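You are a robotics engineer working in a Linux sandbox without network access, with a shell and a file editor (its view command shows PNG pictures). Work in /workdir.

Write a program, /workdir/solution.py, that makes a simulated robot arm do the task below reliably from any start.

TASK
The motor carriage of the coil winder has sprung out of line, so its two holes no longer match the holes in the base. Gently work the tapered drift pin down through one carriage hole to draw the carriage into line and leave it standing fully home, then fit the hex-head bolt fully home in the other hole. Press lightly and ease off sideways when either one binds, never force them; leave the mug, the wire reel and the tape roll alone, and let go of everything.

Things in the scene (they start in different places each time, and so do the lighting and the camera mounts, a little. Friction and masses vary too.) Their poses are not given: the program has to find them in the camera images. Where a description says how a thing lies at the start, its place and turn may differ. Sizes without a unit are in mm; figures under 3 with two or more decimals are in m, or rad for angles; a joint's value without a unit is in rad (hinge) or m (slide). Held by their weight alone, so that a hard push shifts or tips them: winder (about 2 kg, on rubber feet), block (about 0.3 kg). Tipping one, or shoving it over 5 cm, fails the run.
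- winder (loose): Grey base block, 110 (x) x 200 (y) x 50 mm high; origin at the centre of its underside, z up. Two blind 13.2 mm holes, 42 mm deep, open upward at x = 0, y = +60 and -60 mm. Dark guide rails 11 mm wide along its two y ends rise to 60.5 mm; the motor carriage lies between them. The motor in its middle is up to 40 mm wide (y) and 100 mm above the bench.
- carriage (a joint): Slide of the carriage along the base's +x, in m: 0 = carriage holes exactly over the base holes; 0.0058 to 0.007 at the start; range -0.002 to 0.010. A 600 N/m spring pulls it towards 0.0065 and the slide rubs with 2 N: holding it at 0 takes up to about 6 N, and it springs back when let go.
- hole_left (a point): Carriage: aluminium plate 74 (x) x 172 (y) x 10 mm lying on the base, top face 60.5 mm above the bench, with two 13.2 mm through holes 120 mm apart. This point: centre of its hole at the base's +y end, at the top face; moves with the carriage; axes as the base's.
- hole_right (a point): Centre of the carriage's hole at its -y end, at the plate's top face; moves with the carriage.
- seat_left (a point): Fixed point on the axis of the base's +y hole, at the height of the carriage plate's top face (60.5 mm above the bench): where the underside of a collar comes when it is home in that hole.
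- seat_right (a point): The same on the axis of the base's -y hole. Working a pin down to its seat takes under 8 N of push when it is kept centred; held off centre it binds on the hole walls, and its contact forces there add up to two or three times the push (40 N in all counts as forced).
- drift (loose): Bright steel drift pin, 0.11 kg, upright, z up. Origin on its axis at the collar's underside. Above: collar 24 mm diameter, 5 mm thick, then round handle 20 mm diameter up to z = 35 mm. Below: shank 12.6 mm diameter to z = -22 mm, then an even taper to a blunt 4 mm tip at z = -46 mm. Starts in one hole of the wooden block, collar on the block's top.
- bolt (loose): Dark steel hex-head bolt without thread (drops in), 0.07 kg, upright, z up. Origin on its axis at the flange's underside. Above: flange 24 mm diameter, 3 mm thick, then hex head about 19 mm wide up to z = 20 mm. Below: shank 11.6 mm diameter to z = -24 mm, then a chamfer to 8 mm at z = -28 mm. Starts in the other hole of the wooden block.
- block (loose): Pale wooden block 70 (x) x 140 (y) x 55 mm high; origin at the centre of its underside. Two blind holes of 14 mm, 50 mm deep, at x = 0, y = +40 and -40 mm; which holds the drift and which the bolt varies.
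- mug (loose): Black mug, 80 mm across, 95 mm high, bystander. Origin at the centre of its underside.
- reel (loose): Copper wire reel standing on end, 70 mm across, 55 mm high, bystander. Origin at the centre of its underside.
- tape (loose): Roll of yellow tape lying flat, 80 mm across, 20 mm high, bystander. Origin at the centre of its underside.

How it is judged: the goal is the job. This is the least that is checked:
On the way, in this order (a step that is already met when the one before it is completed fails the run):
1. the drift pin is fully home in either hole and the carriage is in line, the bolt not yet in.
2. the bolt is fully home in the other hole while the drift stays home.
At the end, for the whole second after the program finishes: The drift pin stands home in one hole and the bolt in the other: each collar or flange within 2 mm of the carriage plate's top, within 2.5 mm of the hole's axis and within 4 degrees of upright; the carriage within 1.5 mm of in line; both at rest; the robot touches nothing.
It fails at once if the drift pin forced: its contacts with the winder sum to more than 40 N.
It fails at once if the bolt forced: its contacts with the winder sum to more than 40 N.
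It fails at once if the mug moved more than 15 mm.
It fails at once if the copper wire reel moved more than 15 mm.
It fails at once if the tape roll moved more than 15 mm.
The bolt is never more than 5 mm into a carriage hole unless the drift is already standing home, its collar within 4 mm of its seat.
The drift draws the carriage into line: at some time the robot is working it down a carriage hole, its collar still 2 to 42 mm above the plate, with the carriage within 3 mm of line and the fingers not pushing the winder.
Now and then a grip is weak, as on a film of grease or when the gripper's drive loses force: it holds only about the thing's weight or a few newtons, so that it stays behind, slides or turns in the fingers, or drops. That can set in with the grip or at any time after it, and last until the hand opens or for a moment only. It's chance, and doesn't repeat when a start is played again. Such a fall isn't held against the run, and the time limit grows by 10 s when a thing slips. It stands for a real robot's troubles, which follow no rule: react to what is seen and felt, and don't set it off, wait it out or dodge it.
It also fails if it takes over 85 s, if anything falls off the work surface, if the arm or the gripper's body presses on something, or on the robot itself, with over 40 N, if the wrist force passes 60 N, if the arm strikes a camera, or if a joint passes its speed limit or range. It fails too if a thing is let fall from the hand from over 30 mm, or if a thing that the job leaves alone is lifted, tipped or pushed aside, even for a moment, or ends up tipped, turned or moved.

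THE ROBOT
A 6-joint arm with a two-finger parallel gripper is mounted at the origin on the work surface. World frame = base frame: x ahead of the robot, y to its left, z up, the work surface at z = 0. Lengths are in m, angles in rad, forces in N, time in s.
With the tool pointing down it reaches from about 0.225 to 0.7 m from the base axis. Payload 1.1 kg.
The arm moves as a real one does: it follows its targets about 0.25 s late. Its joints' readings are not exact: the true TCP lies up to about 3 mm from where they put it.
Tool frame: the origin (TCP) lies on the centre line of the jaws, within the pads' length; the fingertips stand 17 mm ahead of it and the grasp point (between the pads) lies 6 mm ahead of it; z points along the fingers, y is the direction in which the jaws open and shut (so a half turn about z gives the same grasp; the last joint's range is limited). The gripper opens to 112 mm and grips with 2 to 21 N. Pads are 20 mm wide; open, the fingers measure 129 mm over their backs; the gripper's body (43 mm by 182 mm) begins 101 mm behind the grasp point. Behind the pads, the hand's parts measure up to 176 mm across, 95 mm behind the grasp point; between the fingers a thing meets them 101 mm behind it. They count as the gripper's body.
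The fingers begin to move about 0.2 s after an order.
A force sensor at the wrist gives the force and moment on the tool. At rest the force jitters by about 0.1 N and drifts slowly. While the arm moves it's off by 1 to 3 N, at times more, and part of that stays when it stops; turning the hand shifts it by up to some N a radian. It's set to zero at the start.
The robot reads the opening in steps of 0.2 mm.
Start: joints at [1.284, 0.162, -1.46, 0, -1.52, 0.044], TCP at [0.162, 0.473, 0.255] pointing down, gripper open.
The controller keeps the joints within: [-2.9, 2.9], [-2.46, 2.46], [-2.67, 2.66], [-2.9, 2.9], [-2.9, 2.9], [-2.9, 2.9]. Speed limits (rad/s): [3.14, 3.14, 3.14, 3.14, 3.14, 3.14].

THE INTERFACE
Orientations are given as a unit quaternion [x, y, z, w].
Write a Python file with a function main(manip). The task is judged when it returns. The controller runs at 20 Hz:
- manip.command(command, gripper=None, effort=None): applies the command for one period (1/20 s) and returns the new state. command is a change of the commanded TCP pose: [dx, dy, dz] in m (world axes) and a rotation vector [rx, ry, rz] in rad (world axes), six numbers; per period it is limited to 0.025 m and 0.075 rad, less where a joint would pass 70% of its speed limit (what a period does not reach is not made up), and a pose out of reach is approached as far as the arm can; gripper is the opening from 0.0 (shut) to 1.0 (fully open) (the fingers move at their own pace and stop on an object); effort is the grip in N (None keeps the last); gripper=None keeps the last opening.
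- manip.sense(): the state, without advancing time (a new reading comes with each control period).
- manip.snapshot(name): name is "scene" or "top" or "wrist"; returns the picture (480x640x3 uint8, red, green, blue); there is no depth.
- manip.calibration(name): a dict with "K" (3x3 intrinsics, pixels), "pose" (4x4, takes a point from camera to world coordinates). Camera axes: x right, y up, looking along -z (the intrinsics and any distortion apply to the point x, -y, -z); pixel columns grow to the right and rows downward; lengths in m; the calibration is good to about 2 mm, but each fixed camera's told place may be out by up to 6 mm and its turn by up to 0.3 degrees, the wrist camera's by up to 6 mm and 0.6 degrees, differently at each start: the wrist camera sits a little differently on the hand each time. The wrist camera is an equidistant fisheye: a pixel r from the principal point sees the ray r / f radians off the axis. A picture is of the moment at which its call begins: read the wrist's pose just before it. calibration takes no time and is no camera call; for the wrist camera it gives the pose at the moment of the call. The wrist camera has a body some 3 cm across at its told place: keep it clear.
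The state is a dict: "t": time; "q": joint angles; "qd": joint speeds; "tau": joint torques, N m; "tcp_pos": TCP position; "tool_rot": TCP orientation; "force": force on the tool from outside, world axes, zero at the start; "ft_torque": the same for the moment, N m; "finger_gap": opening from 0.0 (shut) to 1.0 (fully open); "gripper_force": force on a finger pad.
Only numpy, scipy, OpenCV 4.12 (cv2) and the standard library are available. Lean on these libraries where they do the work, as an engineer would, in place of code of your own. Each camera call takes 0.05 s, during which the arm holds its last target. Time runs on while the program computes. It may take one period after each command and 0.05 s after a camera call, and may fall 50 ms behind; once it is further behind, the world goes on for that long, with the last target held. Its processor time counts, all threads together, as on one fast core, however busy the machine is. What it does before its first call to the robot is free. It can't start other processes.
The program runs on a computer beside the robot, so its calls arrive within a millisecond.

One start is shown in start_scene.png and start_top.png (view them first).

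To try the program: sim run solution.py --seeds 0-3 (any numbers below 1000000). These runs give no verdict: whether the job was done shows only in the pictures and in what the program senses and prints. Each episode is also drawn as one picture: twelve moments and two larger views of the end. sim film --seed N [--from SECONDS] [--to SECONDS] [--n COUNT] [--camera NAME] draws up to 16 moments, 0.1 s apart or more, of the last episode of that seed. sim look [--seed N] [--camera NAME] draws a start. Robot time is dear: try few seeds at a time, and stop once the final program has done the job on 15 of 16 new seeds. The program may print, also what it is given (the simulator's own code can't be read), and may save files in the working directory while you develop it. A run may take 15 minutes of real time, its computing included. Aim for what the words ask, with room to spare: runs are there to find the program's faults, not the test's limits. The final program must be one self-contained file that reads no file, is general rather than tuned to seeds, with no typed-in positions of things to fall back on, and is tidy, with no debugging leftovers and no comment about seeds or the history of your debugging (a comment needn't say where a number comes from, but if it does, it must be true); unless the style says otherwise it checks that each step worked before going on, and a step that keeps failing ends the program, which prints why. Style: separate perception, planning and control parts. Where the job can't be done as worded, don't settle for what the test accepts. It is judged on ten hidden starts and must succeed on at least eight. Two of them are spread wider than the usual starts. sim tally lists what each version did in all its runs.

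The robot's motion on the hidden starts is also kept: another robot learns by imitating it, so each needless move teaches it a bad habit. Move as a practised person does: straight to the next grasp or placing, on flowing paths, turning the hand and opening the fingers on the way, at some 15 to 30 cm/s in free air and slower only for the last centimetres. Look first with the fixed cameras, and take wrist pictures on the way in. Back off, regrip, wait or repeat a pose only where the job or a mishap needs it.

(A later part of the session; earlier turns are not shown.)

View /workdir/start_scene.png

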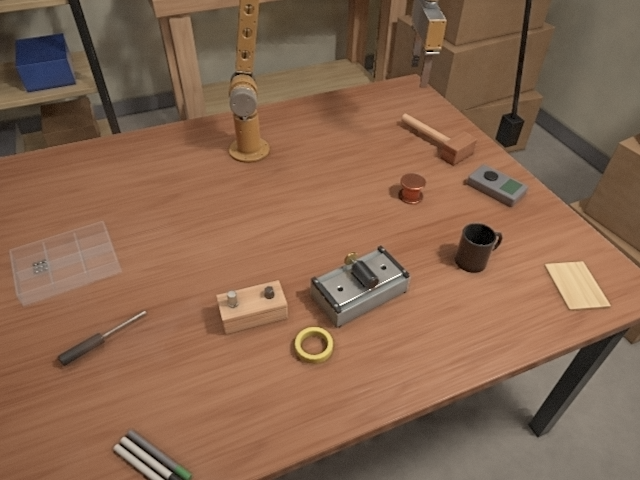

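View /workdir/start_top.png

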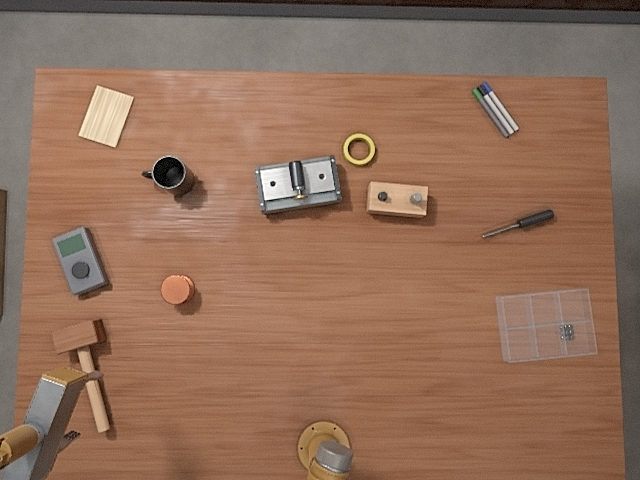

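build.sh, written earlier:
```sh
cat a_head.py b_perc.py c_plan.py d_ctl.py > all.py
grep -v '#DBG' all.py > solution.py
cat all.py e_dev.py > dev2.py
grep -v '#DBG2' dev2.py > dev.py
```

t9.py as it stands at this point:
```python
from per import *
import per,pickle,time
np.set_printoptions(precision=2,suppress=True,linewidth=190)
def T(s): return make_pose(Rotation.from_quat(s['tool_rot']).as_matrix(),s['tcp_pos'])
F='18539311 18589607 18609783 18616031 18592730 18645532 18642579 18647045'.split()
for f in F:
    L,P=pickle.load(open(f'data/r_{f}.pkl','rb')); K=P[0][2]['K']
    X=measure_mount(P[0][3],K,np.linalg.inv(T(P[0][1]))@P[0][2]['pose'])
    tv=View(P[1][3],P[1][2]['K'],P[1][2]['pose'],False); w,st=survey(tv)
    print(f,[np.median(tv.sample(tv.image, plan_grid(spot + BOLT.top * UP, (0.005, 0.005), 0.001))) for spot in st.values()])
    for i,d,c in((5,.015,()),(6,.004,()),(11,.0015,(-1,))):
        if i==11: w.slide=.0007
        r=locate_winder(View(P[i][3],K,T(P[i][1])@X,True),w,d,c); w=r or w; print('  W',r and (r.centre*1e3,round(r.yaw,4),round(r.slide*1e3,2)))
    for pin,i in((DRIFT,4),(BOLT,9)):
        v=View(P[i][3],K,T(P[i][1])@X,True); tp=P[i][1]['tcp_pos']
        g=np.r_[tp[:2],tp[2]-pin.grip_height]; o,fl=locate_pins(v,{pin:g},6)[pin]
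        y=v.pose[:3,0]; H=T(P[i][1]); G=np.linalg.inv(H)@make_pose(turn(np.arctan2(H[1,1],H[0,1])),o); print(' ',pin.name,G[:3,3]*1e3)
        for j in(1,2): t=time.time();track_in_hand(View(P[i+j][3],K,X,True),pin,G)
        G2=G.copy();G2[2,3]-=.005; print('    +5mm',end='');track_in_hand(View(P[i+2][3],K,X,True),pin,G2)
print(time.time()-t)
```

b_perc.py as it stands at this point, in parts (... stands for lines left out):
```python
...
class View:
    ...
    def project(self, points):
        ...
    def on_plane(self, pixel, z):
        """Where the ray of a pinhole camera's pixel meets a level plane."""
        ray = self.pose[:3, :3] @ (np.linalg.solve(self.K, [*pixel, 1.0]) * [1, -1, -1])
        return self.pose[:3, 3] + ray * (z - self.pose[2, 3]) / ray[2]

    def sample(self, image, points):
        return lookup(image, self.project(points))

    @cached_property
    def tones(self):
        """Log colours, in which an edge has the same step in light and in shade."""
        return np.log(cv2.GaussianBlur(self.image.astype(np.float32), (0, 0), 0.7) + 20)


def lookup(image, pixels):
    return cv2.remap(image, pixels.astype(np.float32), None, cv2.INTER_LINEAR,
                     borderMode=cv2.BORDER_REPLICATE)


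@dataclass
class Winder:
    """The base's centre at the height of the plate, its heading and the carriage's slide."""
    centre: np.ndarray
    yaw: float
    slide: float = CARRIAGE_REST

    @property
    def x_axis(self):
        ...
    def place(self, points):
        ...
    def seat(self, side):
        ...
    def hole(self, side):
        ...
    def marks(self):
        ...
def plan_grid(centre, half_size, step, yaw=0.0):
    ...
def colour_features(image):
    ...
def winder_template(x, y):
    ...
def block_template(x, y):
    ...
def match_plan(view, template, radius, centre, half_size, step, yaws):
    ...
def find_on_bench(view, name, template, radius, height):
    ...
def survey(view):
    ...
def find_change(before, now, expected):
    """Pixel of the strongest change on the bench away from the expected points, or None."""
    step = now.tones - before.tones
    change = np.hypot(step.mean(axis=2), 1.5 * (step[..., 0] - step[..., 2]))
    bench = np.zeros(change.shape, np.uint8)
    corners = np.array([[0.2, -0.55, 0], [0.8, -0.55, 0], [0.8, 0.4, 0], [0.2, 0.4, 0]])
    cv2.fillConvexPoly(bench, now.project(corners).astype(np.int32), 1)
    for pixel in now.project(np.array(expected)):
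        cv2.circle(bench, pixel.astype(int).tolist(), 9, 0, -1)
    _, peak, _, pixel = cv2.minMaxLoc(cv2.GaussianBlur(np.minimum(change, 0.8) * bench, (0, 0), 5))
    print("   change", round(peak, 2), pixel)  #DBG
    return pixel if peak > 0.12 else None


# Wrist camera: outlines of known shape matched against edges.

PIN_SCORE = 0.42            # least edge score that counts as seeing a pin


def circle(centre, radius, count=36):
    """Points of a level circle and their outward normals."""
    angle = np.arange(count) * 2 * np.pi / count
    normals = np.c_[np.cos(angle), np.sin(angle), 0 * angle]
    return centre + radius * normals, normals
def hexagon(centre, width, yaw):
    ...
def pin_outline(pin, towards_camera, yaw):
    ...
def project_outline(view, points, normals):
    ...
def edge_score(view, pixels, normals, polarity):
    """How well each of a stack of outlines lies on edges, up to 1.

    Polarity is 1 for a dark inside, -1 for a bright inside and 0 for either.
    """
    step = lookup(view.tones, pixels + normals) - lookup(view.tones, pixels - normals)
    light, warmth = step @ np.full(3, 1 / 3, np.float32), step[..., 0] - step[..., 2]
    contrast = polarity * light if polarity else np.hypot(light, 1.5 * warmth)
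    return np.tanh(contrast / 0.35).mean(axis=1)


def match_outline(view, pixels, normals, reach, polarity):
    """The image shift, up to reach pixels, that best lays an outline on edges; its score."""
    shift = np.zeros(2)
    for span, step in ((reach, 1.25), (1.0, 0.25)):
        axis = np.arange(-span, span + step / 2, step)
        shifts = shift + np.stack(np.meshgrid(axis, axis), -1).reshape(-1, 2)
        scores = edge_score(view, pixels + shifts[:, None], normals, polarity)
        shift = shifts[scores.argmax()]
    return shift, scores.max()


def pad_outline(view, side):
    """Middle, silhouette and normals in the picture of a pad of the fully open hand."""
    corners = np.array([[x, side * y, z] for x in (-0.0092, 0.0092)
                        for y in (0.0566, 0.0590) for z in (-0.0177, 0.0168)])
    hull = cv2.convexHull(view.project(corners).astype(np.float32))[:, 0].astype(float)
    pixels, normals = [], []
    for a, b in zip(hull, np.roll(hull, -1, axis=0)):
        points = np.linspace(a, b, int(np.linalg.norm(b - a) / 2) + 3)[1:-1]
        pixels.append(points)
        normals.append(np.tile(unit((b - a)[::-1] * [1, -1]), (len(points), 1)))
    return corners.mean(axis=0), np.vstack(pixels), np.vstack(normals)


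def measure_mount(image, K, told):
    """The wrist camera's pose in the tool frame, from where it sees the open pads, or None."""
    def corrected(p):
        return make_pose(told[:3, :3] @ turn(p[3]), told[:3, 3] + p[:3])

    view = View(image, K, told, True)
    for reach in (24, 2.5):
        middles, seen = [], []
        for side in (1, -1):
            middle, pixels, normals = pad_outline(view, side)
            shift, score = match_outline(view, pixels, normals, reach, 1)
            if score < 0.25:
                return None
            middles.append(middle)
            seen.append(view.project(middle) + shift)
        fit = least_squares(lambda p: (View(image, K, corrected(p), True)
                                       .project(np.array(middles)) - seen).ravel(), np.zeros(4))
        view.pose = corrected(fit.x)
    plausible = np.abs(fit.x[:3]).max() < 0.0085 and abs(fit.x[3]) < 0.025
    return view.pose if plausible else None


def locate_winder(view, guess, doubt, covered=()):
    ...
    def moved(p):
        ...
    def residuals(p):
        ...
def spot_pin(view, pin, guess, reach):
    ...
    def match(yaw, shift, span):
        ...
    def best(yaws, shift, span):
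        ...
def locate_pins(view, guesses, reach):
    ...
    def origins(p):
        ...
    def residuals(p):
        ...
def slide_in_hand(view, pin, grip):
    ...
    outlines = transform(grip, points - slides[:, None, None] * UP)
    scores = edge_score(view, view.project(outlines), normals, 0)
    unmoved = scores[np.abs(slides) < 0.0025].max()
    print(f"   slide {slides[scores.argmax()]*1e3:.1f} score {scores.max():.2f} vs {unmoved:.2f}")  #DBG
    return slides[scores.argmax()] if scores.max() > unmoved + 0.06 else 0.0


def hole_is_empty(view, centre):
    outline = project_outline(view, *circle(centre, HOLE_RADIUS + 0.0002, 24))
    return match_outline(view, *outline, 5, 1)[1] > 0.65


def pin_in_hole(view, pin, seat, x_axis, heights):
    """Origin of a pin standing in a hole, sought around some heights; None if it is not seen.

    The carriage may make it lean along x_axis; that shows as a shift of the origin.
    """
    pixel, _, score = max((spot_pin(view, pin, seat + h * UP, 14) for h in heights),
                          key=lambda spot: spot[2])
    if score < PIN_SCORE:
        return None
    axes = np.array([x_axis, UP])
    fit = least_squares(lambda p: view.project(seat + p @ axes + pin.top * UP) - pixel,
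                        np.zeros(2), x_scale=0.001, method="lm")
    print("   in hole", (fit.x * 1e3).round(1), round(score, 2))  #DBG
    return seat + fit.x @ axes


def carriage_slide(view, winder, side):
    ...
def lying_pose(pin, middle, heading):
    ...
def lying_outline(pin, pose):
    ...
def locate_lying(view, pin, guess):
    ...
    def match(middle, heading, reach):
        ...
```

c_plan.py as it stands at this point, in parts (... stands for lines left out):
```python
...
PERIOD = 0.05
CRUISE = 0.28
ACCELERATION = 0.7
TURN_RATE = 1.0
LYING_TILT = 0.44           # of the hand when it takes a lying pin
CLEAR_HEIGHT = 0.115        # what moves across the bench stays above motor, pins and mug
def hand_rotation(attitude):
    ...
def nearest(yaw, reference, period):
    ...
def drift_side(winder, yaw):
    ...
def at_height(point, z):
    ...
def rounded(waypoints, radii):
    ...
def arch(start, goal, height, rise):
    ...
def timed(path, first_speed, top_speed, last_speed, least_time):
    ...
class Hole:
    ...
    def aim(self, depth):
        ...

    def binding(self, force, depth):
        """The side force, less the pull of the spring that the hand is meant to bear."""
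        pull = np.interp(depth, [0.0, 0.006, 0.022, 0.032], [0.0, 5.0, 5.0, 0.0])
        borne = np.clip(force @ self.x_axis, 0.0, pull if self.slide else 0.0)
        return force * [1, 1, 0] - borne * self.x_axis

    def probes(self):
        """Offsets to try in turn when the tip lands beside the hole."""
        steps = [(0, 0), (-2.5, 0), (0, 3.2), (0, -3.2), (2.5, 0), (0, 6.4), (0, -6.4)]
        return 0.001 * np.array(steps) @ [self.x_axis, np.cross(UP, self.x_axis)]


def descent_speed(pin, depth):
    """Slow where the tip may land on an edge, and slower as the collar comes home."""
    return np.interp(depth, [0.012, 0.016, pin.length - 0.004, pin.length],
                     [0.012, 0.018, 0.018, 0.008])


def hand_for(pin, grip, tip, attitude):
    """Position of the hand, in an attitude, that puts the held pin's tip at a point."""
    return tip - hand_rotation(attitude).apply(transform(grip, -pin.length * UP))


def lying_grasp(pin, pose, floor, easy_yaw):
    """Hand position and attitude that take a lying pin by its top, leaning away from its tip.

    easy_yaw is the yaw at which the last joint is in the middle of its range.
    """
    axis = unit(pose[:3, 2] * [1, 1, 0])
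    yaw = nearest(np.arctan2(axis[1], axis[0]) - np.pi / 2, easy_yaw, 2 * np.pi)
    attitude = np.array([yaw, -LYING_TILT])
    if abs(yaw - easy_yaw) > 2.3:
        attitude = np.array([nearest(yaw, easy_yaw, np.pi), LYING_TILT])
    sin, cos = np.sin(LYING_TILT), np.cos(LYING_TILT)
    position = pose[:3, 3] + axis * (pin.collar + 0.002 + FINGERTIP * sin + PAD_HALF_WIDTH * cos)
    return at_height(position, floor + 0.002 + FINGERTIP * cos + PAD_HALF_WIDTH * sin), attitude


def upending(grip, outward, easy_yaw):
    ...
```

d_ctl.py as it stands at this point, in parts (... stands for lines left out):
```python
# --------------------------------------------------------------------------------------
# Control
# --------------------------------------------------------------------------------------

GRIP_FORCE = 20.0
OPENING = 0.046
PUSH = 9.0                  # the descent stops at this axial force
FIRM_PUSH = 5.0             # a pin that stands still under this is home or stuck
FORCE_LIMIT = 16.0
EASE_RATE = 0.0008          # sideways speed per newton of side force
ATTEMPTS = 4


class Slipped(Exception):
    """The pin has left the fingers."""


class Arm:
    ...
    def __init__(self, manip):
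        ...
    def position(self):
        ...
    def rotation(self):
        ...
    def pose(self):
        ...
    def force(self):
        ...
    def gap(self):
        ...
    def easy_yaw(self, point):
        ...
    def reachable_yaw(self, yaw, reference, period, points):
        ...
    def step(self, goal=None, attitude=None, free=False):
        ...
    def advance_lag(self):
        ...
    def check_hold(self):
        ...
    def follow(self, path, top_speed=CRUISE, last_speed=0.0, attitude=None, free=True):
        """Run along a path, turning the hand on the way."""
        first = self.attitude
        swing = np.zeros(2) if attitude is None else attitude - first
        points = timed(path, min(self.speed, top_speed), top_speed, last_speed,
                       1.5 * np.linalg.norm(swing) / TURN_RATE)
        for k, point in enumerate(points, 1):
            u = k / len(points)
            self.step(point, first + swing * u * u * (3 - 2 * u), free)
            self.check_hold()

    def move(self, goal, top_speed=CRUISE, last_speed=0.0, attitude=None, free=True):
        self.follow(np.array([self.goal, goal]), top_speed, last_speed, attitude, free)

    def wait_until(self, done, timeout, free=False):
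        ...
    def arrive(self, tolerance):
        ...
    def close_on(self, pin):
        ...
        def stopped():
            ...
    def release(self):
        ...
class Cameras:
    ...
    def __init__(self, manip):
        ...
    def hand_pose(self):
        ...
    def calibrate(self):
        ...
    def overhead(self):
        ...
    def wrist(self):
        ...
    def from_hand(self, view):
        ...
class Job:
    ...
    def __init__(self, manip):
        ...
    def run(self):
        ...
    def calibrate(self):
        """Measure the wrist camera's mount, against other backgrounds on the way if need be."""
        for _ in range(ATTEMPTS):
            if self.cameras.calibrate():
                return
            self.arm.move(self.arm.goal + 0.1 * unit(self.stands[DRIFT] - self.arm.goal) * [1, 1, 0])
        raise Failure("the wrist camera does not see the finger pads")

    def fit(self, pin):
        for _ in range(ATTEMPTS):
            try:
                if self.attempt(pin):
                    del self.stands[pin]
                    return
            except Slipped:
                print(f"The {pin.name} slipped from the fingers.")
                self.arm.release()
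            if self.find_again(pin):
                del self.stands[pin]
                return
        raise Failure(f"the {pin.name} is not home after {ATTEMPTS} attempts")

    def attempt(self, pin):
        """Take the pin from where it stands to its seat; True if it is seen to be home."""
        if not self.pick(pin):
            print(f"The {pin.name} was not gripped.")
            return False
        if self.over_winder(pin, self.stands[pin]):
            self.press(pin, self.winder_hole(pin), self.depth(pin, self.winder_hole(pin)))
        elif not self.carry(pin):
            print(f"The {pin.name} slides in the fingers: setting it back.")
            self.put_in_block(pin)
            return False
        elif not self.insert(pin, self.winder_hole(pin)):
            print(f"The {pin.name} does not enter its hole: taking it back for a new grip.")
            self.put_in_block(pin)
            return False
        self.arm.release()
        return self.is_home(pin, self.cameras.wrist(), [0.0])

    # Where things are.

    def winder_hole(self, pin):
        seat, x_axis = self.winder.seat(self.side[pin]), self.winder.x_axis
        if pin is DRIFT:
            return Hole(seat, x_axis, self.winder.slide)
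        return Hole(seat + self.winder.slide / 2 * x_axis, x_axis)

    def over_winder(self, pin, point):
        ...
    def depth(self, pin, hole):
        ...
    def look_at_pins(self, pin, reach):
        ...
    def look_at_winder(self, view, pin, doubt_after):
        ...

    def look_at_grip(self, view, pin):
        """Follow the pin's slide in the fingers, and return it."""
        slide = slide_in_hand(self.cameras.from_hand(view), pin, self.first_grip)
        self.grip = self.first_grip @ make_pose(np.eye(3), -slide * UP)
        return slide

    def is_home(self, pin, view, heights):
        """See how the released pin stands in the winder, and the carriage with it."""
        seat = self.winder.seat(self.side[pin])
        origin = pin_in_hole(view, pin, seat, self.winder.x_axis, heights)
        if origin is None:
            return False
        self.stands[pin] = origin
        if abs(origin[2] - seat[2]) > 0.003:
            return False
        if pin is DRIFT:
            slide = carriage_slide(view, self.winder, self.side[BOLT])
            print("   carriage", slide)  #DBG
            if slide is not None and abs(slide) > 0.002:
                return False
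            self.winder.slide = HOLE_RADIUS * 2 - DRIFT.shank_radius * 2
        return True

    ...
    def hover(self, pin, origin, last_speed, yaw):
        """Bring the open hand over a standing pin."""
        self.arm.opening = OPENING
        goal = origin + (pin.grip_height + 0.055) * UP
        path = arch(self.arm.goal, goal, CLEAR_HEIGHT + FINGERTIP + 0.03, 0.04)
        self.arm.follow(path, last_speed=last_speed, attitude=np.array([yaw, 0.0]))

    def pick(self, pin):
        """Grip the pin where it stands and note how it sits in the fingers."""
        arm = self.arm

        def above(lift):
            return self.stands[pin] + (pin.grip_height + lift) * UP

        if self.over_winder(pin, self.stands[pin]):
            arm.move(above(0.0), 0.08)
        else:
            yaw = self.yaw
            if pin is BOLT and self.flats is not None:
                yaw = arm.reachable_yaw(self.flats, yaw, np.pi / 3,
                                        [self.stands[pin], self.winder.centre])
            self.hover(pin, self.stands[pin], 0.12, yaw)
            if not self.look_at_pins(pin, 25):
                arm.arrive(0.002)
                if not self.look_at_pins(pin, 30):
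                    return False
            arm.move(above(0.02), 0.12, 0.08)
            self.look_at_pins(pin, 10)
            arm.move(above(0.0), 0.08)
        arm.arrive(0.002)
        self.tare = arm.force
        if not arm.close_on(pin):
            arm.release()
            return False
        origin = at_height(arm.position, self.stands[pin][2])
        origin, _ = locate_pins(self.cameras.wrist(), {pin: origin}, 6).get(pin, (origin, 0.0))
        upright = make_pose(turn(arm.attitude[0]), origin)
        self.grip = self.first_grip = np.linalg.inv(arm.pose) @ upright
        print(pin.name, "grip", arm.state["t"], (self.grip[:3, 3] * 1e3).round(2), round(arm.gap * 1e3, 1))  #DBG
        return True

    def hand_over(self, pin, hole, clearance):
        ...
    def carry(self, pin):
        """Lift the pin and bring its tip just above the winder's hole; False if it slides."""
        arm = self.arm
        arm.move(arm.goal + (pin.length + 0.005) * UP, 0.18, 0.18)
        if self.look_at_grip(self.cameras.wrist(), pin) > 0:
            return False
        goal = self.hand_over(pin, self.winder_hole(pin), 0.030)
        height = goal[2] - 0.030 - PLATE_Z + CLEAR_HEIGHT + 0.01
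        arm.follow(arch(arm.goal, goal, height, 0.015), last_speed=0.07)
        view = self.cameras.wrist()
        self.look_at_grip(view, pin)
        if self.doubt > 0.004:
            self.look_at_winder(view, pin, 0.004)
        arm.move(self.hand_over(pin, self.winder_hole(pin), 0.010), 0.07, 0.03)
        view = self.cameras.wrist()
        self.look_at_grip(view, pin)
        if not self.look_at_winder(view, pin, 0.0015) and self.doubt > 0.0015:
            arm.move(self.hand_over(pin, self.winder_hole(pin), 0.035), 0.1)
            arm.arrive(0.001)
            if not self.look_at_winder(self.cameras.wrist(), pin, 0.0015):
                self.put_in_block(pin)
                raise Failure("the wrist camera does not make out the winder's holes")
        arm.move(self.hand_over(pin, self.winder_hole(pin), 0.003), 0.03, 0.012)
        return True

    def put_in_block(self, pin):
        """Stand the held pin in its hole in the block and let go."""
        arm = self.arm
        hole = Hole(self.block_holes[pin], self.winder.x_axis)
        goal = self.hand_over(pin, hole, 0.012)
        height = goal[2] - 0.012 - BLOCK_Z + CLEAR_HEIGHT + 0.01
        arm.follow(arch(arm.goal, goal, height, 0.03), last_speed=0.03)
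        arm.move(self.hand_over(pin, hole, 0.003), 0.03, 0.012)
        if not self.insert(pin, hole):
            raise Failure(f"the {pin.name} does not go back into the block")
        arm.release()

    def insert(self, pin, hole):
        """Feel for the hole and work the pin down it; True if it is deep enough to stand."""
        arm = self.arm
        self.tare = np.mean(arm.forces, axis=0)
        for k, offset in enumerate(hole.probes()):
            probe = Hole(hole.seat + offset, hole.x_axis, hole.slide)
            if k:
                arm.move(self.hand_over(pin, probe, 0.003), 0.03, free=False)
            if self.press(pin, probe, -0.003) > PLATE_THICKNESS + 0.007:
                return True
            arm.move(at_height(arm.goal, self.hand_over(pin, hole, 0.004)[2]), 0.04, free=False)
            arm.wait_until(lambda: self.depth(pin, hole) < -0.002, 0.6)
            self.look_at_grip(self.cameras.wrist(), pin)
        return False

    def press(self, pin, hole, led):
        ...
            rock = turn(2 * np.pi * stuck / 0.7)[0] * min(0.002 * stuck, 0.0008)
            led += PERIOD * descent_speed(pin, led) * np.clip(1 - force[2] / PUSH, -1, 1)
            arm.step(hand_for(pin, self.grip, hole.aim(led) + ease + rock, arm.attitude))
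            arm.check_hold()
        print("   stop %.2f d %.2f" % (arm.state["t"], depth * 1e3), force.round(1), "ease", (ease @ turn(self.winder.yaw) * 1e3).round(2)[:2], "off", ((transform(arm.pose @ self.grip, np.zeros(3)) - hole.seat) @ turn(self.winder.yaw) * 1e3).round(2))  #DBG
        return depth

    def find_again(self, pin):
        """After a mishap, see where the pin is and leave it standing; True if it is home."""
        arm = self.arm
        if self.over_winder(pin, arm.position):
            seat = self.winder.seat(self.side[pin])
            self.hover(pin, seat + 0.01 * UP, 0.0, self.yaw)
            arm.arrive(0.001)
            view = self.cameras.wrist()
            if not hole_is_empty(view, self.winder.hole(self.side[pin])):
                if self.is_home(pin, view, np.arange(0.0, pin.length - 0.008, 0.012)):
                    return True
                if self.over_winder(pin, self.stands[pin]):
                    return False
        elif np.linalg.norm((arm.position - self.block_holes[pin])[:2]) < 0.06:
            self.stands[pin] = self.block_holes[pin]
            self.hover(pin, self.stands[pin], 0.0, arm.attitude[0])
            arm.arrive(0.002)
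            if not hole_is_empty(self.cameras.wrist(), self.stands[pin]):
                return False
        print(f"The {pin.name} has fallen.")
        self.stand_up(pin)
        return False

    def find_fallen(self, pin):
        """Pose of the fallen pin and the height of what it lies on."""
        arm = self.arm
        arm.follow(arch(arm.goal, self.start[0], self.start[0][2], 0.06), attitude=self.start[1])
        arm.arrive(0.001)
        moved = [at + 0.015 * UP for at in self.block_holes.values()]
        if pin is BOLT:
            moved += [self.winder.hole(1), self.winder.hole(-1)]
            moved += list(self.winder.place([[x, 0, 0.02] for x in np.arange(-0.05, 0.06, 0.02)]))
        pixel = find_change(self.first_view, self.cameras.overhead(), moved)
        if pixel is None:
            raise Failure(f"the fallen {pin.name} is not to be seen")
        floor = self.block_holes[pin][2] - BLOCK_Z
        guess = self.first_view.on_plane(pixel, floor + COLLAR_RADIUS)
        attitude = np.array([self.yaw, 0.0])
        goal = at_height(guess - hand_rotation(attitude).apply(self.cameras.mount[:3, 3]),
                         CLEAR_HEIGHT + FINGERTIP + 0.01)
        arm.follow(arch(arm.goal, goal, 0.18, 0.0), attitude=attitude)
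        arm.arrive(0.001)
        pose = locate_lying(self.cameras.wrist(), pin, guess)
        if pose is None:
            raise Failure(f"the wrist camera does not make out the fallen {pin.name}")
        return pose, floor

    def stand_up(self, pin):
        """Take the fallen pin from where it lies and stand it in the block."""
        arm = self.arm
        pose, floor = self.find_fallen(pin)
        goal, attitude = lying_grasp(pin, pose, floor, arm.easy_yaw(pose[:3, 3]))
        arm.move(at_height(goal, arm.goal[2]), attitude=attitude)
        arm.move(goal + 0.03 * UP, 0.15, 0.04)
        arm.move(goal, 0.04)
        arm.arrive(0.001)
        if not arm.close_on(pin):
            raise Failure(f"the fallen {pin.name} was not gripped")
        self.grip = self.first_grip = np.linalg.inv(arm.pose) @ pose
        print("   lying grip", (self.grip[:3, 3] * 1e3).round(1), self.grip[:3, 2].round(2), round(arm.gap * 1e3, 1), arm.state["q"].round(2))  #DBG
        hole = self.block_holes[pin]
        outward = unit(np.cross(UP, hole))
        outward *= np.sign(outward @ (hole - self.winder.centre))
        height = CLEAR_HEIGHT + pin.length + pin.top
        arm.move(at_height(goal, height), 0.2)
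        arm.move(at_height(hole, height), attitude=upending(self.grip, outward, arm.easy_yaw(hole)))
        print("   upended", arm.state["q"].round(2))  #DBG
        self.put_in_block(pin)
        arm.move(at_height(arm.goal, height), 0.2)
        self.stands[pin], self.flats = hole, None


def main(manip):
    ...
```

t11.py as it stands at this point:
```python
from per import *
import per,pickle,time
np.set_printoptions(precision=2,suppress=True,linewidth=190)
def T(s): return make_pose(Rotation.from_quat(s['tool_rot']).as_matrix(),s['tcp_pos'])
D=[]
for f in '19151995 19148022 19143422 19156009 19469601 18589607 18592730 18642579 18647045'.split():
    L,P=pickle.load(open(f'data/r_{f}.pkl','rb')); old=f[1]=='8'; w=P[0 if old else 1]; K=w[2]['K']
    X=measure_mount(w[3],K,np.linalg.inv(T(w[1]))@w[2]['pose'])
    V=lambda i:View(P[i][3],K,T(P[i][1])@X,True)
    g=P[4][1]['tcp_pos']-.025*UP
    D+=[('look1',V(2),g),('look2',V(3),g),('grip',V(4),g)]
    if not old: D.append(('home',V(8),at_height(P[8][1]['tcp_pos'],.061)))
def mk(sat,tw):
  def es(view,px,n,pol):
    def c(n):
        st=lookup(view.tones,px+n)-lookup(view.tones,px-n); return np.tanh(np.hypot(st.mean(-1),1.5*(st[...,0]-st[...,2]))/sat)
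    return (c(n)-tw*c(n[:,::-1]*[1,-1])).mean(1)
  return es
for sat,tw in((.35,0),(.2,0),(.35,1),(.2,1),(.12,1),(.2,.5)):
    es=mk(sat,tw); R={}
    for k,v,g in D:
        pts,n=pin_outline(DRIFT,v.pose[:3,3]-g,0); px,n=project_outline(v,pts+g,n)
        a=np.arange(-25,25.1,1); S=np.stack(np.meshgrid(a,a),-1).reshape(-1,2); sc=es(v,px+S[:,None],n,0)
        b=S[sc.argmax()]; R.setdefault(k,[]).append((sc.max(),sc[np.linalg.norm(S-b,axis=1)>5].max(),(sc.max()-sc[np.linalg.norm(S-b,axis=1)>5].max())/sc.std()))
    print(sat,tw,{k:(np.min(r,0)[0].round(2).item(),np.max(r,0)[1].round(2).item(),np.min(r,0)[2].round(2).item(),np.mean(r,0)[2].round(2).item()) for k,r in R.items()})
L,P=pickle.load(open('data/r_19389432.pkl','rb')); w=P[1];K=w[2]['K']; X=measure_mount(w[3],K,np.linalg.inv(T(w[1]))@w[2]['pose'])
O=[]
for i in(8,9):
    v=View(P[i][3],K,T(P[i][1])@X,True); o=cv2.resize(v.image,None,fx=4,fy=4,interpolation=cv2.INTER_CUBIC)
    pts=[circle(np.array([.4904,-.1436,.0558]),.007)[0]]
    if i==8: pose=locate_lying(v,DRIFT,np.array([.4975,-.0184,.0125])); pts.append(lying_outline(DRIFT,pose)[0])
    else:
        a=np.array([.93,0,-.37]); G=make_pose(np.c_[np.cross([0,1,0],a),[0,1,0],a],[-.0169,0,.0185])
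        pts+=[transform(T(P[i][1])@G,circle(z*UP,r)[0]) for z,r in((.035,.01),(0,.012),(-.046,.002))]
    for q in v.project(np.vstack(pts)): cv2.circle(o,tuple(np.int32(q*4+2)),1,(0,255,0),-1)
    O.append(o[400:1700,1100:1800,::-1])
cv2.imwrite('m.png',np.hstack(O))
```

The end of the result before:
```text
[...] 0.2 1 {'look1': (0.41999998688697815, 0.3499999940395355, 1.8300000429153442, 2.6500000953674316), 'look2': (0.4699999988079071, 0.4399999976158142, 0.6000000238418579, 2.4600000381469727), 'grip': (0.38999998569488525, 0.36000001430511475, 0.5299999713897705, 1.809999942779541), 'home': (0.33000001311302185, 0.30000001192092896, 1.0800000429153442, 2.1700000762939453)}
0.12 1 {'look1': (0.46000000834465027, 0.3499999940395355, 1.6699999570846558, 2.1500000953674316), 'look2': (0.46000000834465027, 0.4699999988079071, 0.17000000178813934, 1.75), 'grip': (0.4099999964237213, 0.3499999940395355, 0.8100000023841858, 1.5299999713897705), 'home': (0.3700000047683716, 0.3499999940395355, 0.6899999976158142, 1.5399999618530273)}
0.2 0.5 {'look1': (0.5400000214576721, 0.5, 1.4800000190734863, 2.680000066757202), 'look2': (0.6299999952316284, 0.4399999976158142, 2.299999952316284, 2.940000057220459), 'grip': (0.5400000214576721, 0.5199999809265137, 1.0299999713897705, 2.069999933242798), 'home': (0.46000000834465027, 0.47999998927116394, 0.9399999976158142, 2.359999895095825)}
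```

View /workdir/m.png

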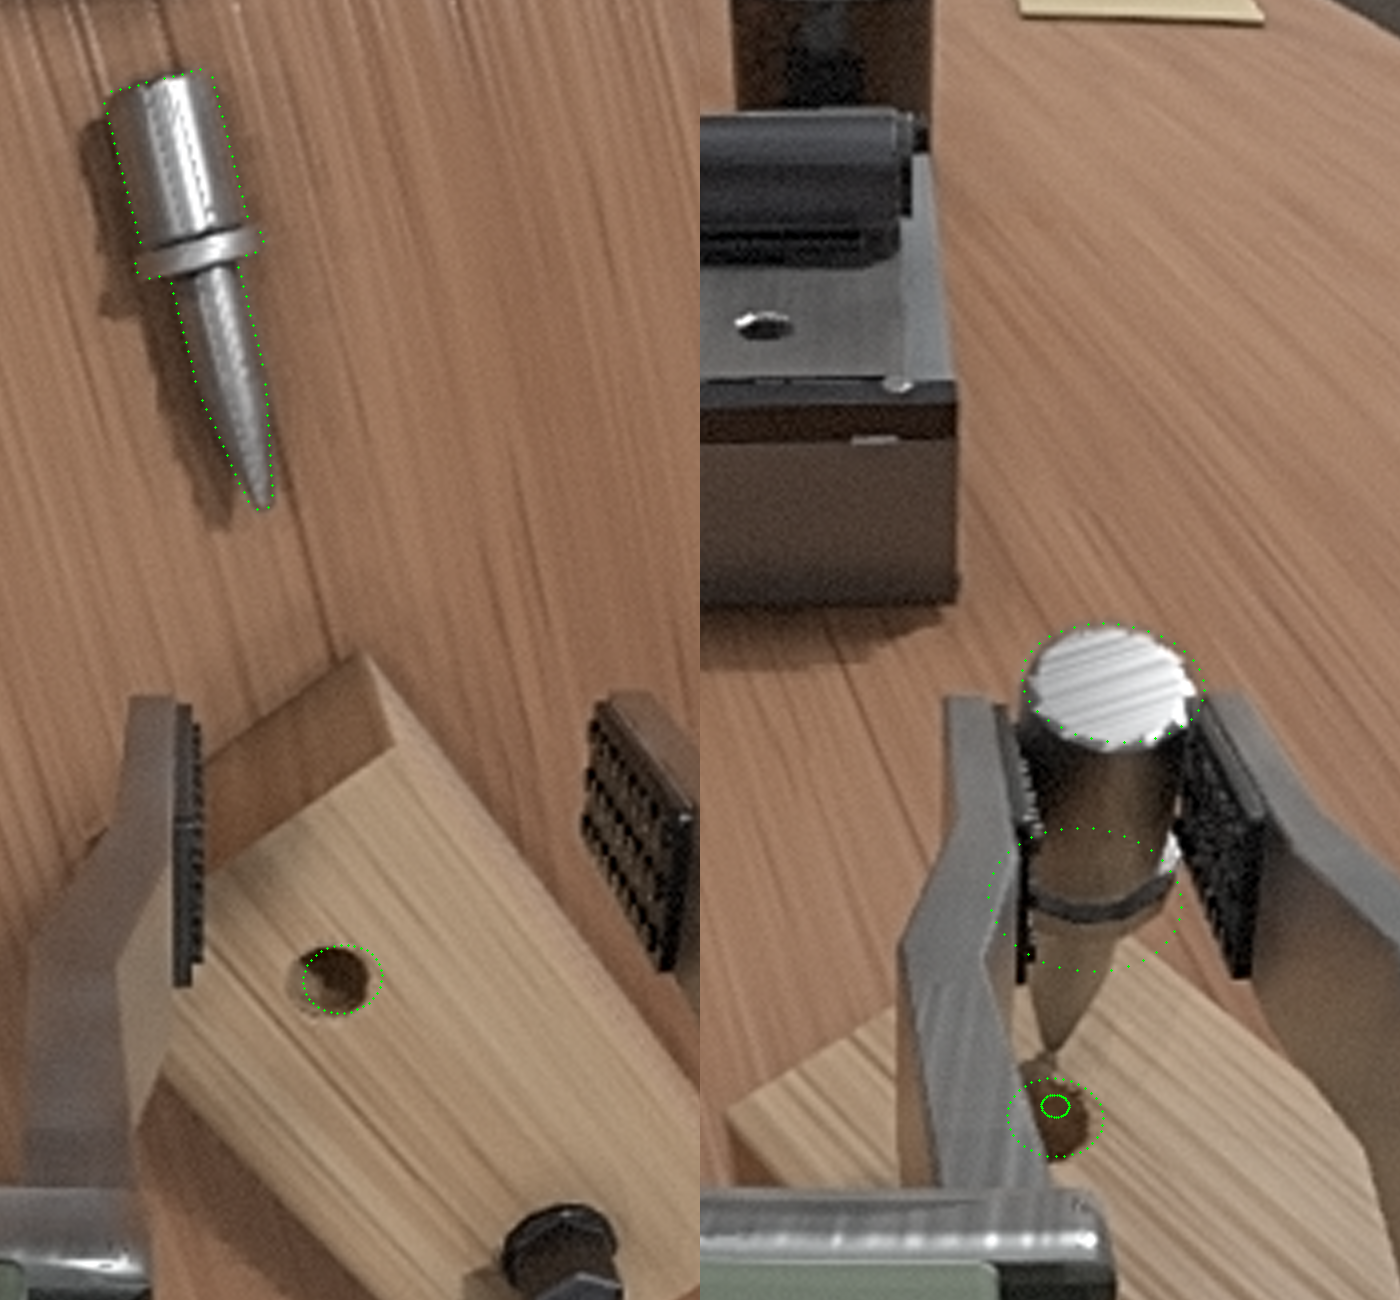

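```bash
cd /workdir; cat > t12.py <<'E'
from per import *
import per,pickle,dataclasses
np.set_printoptions(precision=2,suppress=True,linewidth=190)
def T(s): return make_pose(Rotation.from_quat(s['tool_rot']).as_matrix(),s['tcp_pos'])
O=[]
for f,pin,mid,pitches in(('19389432',DRIFT,[.4975,-.0184,.0125],(.07,.21)),('19469601',BOLT,[.4958,-.0772,.0113],(-.1,.07,.25))):
    L,P=pickle.load(open(f'data/r_{f}.pkl','rb')); w=P[1];K=w[2]['K']; X=measure_mount(w[3],K,np.linalg.inv(T(w[1]))@w[2]['pose'])
    i=[k for k,p in enumerate(P) if p[0]=='top'][1]+1
    v=View(P[i][3],K,T(P[i][1])@X,True); pose=locate_lying(v,pin,np.array(mid)); hd=np.arctan2(pose[1,2],pose[0,2]); mid=transform(pose,pin.collar/2*UP)
    s=[s for c,g,s in L if s['t']>P[i][1]['t'] and s['gripper_force']>15][0]
    v=View(P[i+1][3],K,X,True)
    for pt in pitches:
        G=np.linalg.inv(T(s))@lying_pose(dataclasses.replace(pin,rest_pitch=pt),mid,hd)
        o=cv2.resize(v.image,None,fx=4,fy=4,interpolation=cv2.INTER_CUBIC)
        for q in v.project(np.vstack([transform(G,circle(z*UP,r)[0]) for z,r in((pin.top,.01),(0,.012),(-pin.length,pin.tip_radius))])): cv2.circle(o,tuple(np.int32(q*4+2)),1,(0,255,0),-1)
        O.append(o[950:1650,1320:1700,::-1])
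cv2.imwrite('m.png',np.hstack(O))
E
python3 t12.py
```

View /workdir/m.png

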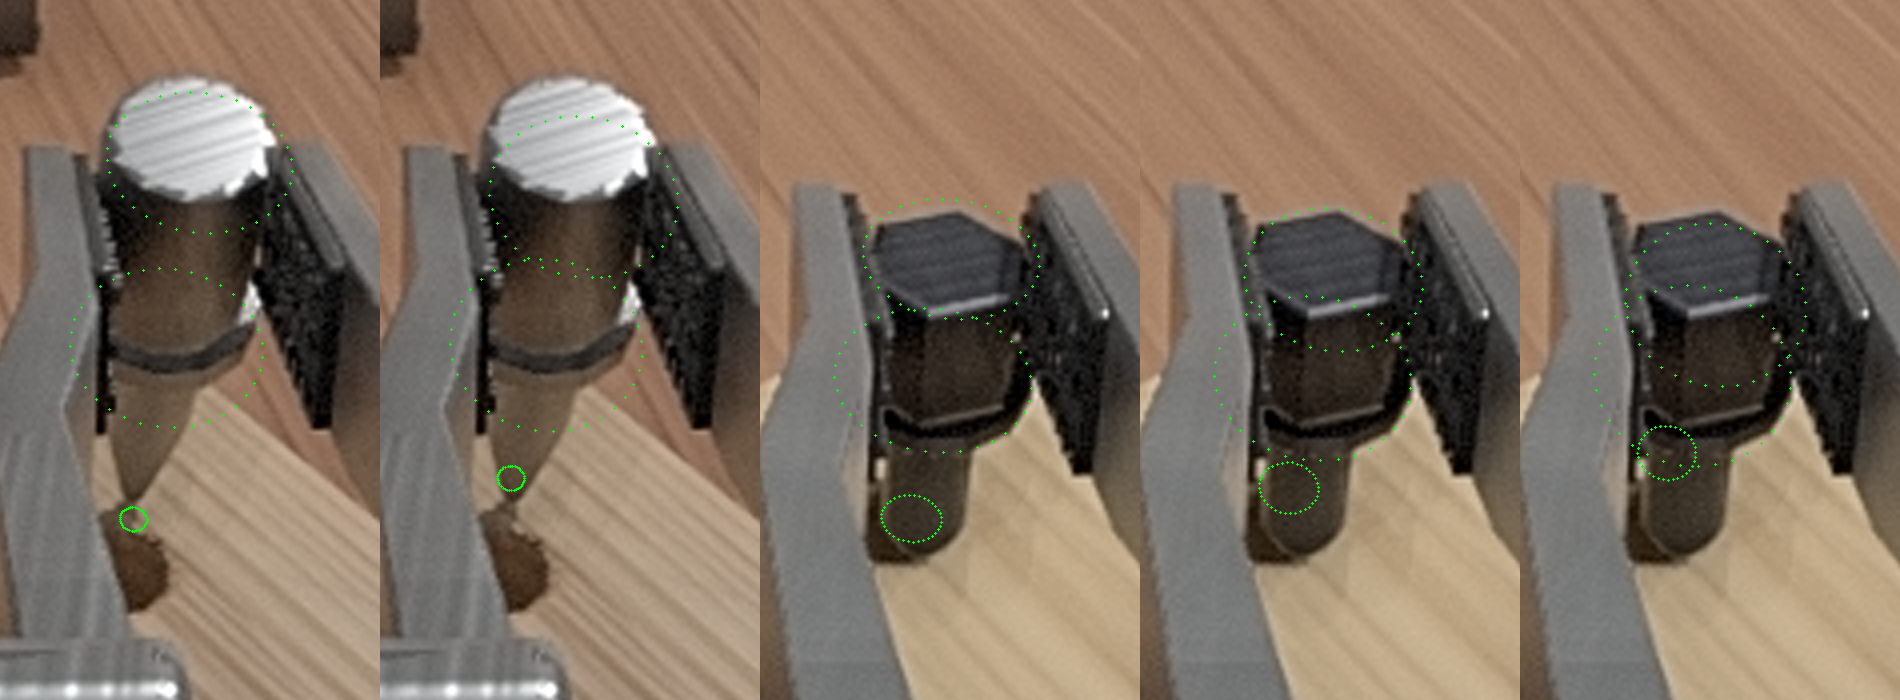

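```bash
cd /workdir; python3 - <<'E'
def rep(s,a,b):
    assert s.count(a)==1,(s.count(a),a); return s.replace(a,b)
def cut(s,a,b,new):
    i=s.index(a); j=s.index(b,i) if b else len(s); return s[:i]+new+s[j:]
s=open('b_perc.py').read()
s=cut(s,'    @cached_property','def lookup','''    @cached_property
    def tones(self):
        """Lightness and warmth in logs, so that an edge has one step in light and in shade."""
        logs = cv2.log(cv2.GaussianBlur(self.image.astype(np.float32), (0, 0), 0.7) + 20)
        return cv2.transform(logs, np.array([[1 / 3, 1 / 3, 1 / 3], [1.5, 0, -1.5]]))

    @cached_property
    def gradients(self):
        """Steps of both tones over two pixels: first along the rows, then down the columns."""
        return cv2.merge([cv2.Sobel(self.tones, -1, dx, 1 - dx, ksize=1) for dx in (1, 0)])


''')
s=rep(s,'''    step = now.tones - before.tones
    change = np.hypot(step.mean(axis=2), 1.5 * (step[..., 0] - step[..., 2]))
''','''    change = np.linalg.norm(now.tones - before.tones, axis=2)
''')
s=cut(s,'    step = lookup(view.tones, pixels + normals)','def match_outline','''    light_u, warmth_u, light_v, warmth_v = cv2.split(lookup(view.gradients, pixels))
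    u, v = normals.T.astype(np.float32)
    light = light_u * u + light_v * v
    if polarity:
        return np.tanh(polarity * light / 0.33).mean(axis=1)
    across = cv2.magnitude(light, warmth_u * u + warmth_v * v)
    along = cv2.magnitude(light_u * v - light_v * u, warmth_u * v - warmth_v * u)
    return (np.tanh(across / 0.28) - 0.6 * np.tanh(along / 0.28)).mean(axis=1)


''')
s=cut(s,'def pad_outline','def measure_mount','''def silhouette(view, points):
    """Pixels and outward normals around the picture of a convex body."""
    hull = cv2.convexHull(view.project(points).astype(np.float32))[:, 0].astype(float)
    pixels, normals = [], []
    for a, b in zip(hull, np.roll(hull, -1, axis=0)):
        pixels.append(np.linspace(a, b, int(np.linalg.norm(b - a) / 2) + 3)[1:-1])
        normals.append(np.tile(unit((b - a)[::-1] * [1, -1]), (len(pixels[-1]), 1)))
    return np.vstack(pixels), np.vstack(normals)


''')
s=rep(s,'''        for side in (1, -1):
            middle, pixels, normals = pad_outline(view, side)
            shift, score = match_outline(view, pixels, normals, reach, 1)
''','''        for pad in (OPEN_PAD, OPEN_PAD * [1, -1, 1]):
            middle = pad.mean(axis=0)
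            shift, score = match_outline(view, *silhouette(view, pad), reach, 1)
''')
s=rep(s,"PIN_SCORE = 0.42            # least edge score that counts as seeing a pin\n","""PIN_SCORE = 0.3             # least edge score that counts as seeing a pin
OPEN_PAD = np.array([[x, y, z] for x in (-0.0092, 0.0092) for y in (0.0566, 0.0590)
                     for z in (-0.0177, 0.0168)])       # corners in the tool frame
""")
s=rep(s,'''sought around some heights; None if it is not seen.''','''sought around some heights, and the match's score.''')
s=rep(s,'''    if score < PIN_SCORE:
        return None
    axes''','''    axes''')
s=rep(s,"    return seat + fit.x @ axes\n","    return seat + fit.x @ axes, score\n")
s+='''def swing_in_hand(view, pin, grip):
    """Correct the pose of a pin taken lying for its swing between the pads.

    view is posed in the tool frame.
    """
    pivot = transform(grip, (pin.top + pin.collar) / 2 * UP)
    shank = np.vstack([circle(0 * UP, pin.shank_radius, 16)[0],
                       circle(-pin.shoulder * UP, pin.shank_radius, 16)[0],
                       circle(-pin.length * UP, pin.tip_radius, 16)[0]])

    def swung(angle):
        rotation = Rotation.from_euler("y", angle).as_matrix()
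        return make_pose(rotation, pivot - rotation @ pivot) @ grip

    def score(angle):
        pose = swung(angle)
        pixels, normals = silhouette(view, transform(pose, shank))
        root, tip = view.project(transform(pose, np.outer([0, -pin.length], UP)))
        point = (pixels - root) @ (tip - root) > 0.6 * (tip - root) @ (tip - root)
        return match_outline(view, pixels[point], normals[point], 0, 0)[1] - 0.15 * abs(angle)

    print("   swing", np.array([score(a) for a in np.arange(-0.32, 0.33, 0.04)]).round(2))  #DBG
    return swung(max(np.arange(-0.32, 0.33, 0.02), key=score))


'''
open('b_perc.py','w').write(s)

s=open('c_plan.py').read()
s=cut(s,'    def probes','def descent_speed','''    def probes(self, pin):
        """Offsets to try in turn when the tip lands beside the hole."""
        step = 1.2 * (HOLE_RADIUS - pin.tip_radius)
        across = [(-0.0025, 0), (0.0025, 0)]
        along = [(0, k * step) for k in (1, -1, 2, -2, 3, -3) if abs(k) * step < 0.012]
        offsets = [(0, 0)] + (across + along if self.slide else along[:2] + across + along[2:])
        return np.array(offsets) @ [self.x_axis, np.cross(UP, self.x_axis)]


''')
s=rep(s,'def lying_grasp','''def surface_height(point, winder, block_holes):
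    """Height of the winder, the block or the bench at a place."""
    x, y, _ = np.abs((point - winder.centre) @ turn(winder.yaw))
    if x < 0.057 and y < 0.102:
        return winder.centre[2] + (0.04 if y < 0.018 else 0.0)
    first, second = block_holes
    offset, length_axis = point - (first + second) / 2, unit(second - first)
    if abs(offset @ length_axis) < 0.072 and abs(offset @ np.cross(UP, length_axis)) < 0.037:
        return first[2]
    return first[2] - BLOCK_Z


def finger_points(position, attitude, opening):
    """Points on the backs of the fingers."""
    local = [[x, side * (opening / 2 + 0.0085), FINGERTIP - back] for side in (1, -1)
             for x in (-PAD_HALF_WIDTH, PAD_HALF_WIDTH) for back in (0.0, 0.02, 0.04, 0.06)]
    return position + hand_rotation(attitude).apply(local)


def lying_grasp''')
open('c_plan.py','w').write(s)

s=open('d_ctl.py').read()
s=rep(s,"FORCE_LIMIT = 16.0\n","FORCE_LIMIT = 16.0          # while pressing\nCOLLISION_FORCE = 25.0      # while moving\n")
s=rep(s,"OPENING = 0.046\n","OPENING = 0.046\nNARROW_OPENING = 0.032\n")
s=rep(s,'''u * u * (3 - 2 * u), free)
            self.check_hold()
''','''u * u * (3 - 2 * u), free)
            self.check_hold()
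            if free and np.linalg.norm(self.force) > COLLISION_FORCE:
                self.step(self.position + 0.01 * UP)
                raise Failure("the hand ran into something")
''')
s=cut(s,'    def fit(self','    # Where things are','''    def fit(self, pin):
        for tries in range(ATTEMPTS):
            try:
                if (tries and self.find_again(pin)) or self.attempt(pin):
                    del self.stands[pin]
                    return
            except Slipped:
                print(f"The {pin.name} slipped from the fingers.")
                self.arm.release()
        raise Failure(f"the {pin.name} is not home after {ATTEMPTS} attempts")

    def attempt(self, pin):
        """Take the pin from where it stands to its seat; True if it is home."""
        if not self.pick(pin):
            print(f"The {pin.name} was not gripped.")
            return False
        if self.over_winder(pin, self.stands[pin]):
            hole = self.winder_hole(pin)
            depth = self.press(pin, hole, self.depth(pin, hole))
        else:
            depth = self.insert(pin, self.winder_hole(pin)) if self.carry(pin) else None
        if depth is None:
            print(f"The {pin.name} has shifted in the fingers: setting it back for a new grip.")
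            self.put_in_block(pin)
            return False
        felt_home = depth > pin.length - HOME_MARGIN and self.arm.gap < pin.width + 0.002
        self.arm.release()
        if self.is_home(pin, self.cameras.wrist(), [0.0], felt_home):
            return True
        print(f"The {pin.name} is not home.")
        return False

''')
s=rep(s,"ATTEMPTS = 4\n","HOME_MARGIN = 0.002         # error allowed in a pin's depth\nATTEMPTS = 5\n")
s=cut(s,'    def is_home','        if pin is DRIFT:\n            slide','''    def is_home(self, pin, view, heights, felt_home=False):
        """See how the released pin stands in the winder, and the carriage with it.

        Only a clear sight of the pin standing proud overrules a seating that was felt.
        """
        seat = self.winder.seat(self.side[pin])
        self.stands[pin], score = pin_in_hole(view, pin, seat, self.winder.x_axis, heights)
        proud = self.stands[pin][2] - seat[2]
        if felt_home:
            home = proud < 1.5 * HOME_MARGIN or score < 1.5 * PIN_SCORE
        else:
            home = proud < HOME_MARGIN and score > PIN_SCORE
        if not home:
            return False
''')
s=rep(s,'''        goal = origin + (pin.grip_height + 0.055) * UP
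''','''        if self.arm.attitude[1]:
            self.arm.move(self.arm.goal + 0.06 * UP, 0.2)
        goal = origin + (pin.grip_height + 0.055) * UP
''')
s=rep(s,"self.look_at_pins(pin, 10)","self.look_at_pins(pin, 15)")
s=rep(s,"hole = Hole(self.block_holes[pin], self.winder.x_axis)","hole = Hole(self.block_holes[pin], turn(arm.attitude[0])[:, 0])")
s=rep(s,"if not self.insert(pin, hole):","if self.insert(pin, hole) is None:")
s=rep(s,"True if it is deep enough to stand.","its depth, or None if it cannot stand.")
s=rep(s,"hole.probes()","hole.probes(pin)")
s=rep(s,'''            if self.press(pin, probe, -0.003) > PLATE_THICKNESS + 0.007:
                return True
''','''            depth = self.press(pin, probe, -0.003)
            if depth > PLATE_THICKNESS + 0.007:
                return depth
''')
s=rep(s,'''            self.look_at_grip(self.cameras.wrist(), pin)
        return False''','''            if not arm.attitude[1]:
                self.look_at_grip(self.cameras.wrist(), pin)
        return None''')
s=cut(s,'    def find_again','    def find_fallen','''    # Recovery.

    def find_again(self, pin):
        """After a mishap, see where the pin is and leave it standing; True if it is home."""
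        arm, side = self.arm, self.side[pin]
        if self.over_winder(pin, arm.position):
            self.hover(pin, self.winder.seat(side) + 0.01 * UP, 0.0, self.yaw)
            arm.arrive(0.001)
            view = self.cameras.wrist()
            if not hole_is_empty(view, self.winder.hole(side), self.doubt):
                return self.is_home(pin, view, np.arange(0.0, pin.length - 0.008, 0.012))
        elif np.linalg.norm((arm.position - self.block_holes[pin])[:2]) < 0.06:
            self.stands[pin] = self.block_holes[pin]
            self.hover(pin, self.stands[pin], 0.0, self.pick_yaw(pin))
            arm.arrive(0.002)
            if not hole_is_empty(self.cameras.wrist(), self.stands[pin], 0.003):
                return False
        print(f"The {pin.name} has fallen.")
        self.stand_up(pin)
        return False

    def surface(self, point):
        return surface_height(point, self.winder, self.block_holes.values())

''')
s=rep(s,'''        floor = self.block_holes[pin][2] - BLOCK_Z
''','''        floor = self.surface(self.first_view.on_plane(pixel, PLATE_Z + COLLAR_RADIUS))
''')
s=rep(s,"CLEAR_HEIGHT + FINGERTIP + 0.01)","CLEAR_HEIGHT + FINGERTIP + 0.02)")
s=rep(s,'''        arm.move(at_height(goal, arm.goal[2]), attitude=attitude)
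        arm.move(goal + 0.03 * UP, 0.15, 0.04)
''','''        if any(p[2] < self.surface(p) for p in finger_points(goal, attitude, NARROW_OPENING)):
            raise Failure(f"there is no room for the fingers where the {pin.name} lies")
        arm.opening = NARROW_OPENING
        arm.move(at_height(goal, arm.goal[2]), attitude=attitude)
        arm.move(goal + 0.03 * UP, 0.15, 0.04)
''')
s=rep(s,'''        self.grip = self.first_grip = np.linalg.inv(arm.pose) @ pose
''','''        self.grip = np.linalg.inv(arm.pose) @ pose
''')
s=rep(s,'''        arm.move(at_height(goal, height), 0.2)
''','''        arm.move(at_height(goal, height), 0.2)
        self.grip = swing_in_hand(self.cameras.from_hand(self.cameras.wrist()), pin, self.grip)
''')
s=rep(s,"        arm.move(at_height(arm.goal, height), 0.2)\n","")
s=cut(s,'            yaw = self.yaw\n','            if not self.look_at_pins(pin, 25)','''            self.hover(pin, self.stands[pin], 0.12, self.pick_yaw(pin))
''')
s=rep(s,'''    def pick(self''','''    def pick_yaw(self, pin):
        """Jaws across the winder, or as near to that as the bolt's flats allow."""
        if pin is DRIFT or self.flats is None:
            return self.yaw
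        return self.arm.reachable_yaw(self.flats, self.yaw, np.pi / 3,
                                      [self.stands[pin], self.winder.centre])

    def pick(self''')
open('d_ctl.py','w').write(s)
s=open('b_perc.py').read()
s=rep(s,"def hole_is_empty(view, centre):","def hole_is_empty(view, centre, doubt):").replace("*outline, 5, 1)[1] > 0.65","*outline, 2.5 + doubt * 1500, 1)[1] > 0.65")
open('b_perc.py','w').write(s)
E
sh build.sh; grep -v '#DBG' all.py > per.py; cat > t13.py <<'E'
from per import *
import per,pickle,time
np.set_printoptions(precision=2,suppress=True,linewidth=190)
def T(s): return make_pose(Rotation.from_quat(s['tool_rot']).as_matrix(),s['tcp_pos'])
for f in '19151995 19148022 19143422 19156009 19469601 18589607 18592730 18642579 18647045'.split():
    L,P=pickle.load(open(f'data/r_{f}.pkl','rb')); old=f[1]=='8'; w=P[0 if old else 1]; K=w[2]['K']
    X=measure_mount(w[3],K,np.linalg.inv(T(w[1]))@w[2]['pose'])
    V=lambda i:View(P[i][3],K,T(P[i][1])@X,True)
    out=[];ib=9 if old else 11
    for pin,i in((DRIFT,4),(BOLT,ib)):
        g=P[i][1]['tcp_pos']-pin.grip_height*UP
        for j in (i-2,i-1,i): t=time.process_time(); out.append(spot_pin(V(j),pin,g,25)[2])
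        t=time.process_time()-t
        H=T(P[i][1]); o=locate_pins(V(i),{pin:g},6)[pin][0]; G=np.linalg.inv(H)@make_pose(turn(np.arctan2(H[1,1],H[0,1])),o)
        G2=G.copy();G2[2,3]-=.005
        print('   ',pin.name,'empty?',hole_is_empty(V(i-2),g,.003),hole_is_empty(V(i-1),g,.003),[round(slide_in_hand(View(P[i+j][3],K,X,True),pin,GG)*1e3,1).__float__() for GG in(G,G2) for j in range(1,3 if old else 4) if P[i+j][0]=='wrist'])
    if not old: out.append(spot_pin(V(8),DRIFT,at_height(P[8][1]['tcp_pos'],.061),14)[2])
    print(np.array(out),t)
E
python3 t13.py
```

```text
    drift empty? False False [0.0, 0.0, 0.0, 6.0, 6.0, 6.0]
    bolt empty? False False [0.0, 0.0, 0.0, 5.0, 0.0, 5.0]
[0.42 0.56 0.53 0.54 0.73 0.58 0.48] 0.024260184999999934
    drift empty? False False [0.0, 0.0, 0.0, 6.5, 6.0, 6.0]
    bolt empty? True False [0.0, 0.0, 0.0, 5.0, 5.0, 3.5]
[0.64 0.59 0.59 0.75 0.79 0.67 0.48] 0.02370853400000006
    drift empty? False False [0.0, 0.0, 0.0, 5.0, 0.0, 5.5]
    bolt empty? False False [0.0, 0.0, 0.0, 5.0, 0.0, 7.0]
[0.58 0.54 0.47 0.48 0.66 0.5  0.5 ] 0.021349214000000005
    drift empty? False False [0.0, 0.0, 0.0, 6.0, 6.5, 6.5]
    bolt empty? False False [0.0, 0.0, 0.0, 5.0, 4.0, 4.0]
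[0.47 0.54 0.51 0.42 0.66 0.58 0.35] 0.023800489999999952
    drift empty? False False [0.0, 0.0, 0.0, 4.5, 4.5, 4.5]
    bolt empty? False False [0.0, 0.0, 5.0, 0.0]
[0.59 0.58 0.56 0.79 0.76 0.63 0.47] 0.021810018000000042
    drift empty? False False [0.0, 0.0, 5.0, 5.0]
    bolt empty? False False [0.0, 0.0, 4.5, 5.0]
[0.65 0.64 0.64 0.78 0.76 0.67] 0.02331439099999999
    drift empty? False False [0.0, 0.0, 5.5, 5.5]
    bolt empty? False False [0.0, 0.0, 0.0, 0.0]
[0.6  0.57 0.56 0.76 0.76 0.6 ] 0.020542689000000003
    drift empty? False False [0.0, 0.0, 0.0, 3.0]
    bolt empty? False False [0.0, 0.0, 4.5, 5.0]
[0.6  0.56 0.51 0.47 0.72 0.59] 0.024409421000000098
    drift empty? False False [0.0, 0.0, 5.0, 5.0]
    bolt empty? False False [0.0, 0.0, 0.0, 0.0]
[0.63 0.61 0.56 0.77 0.8  0.68] 0.021979725000000006
```

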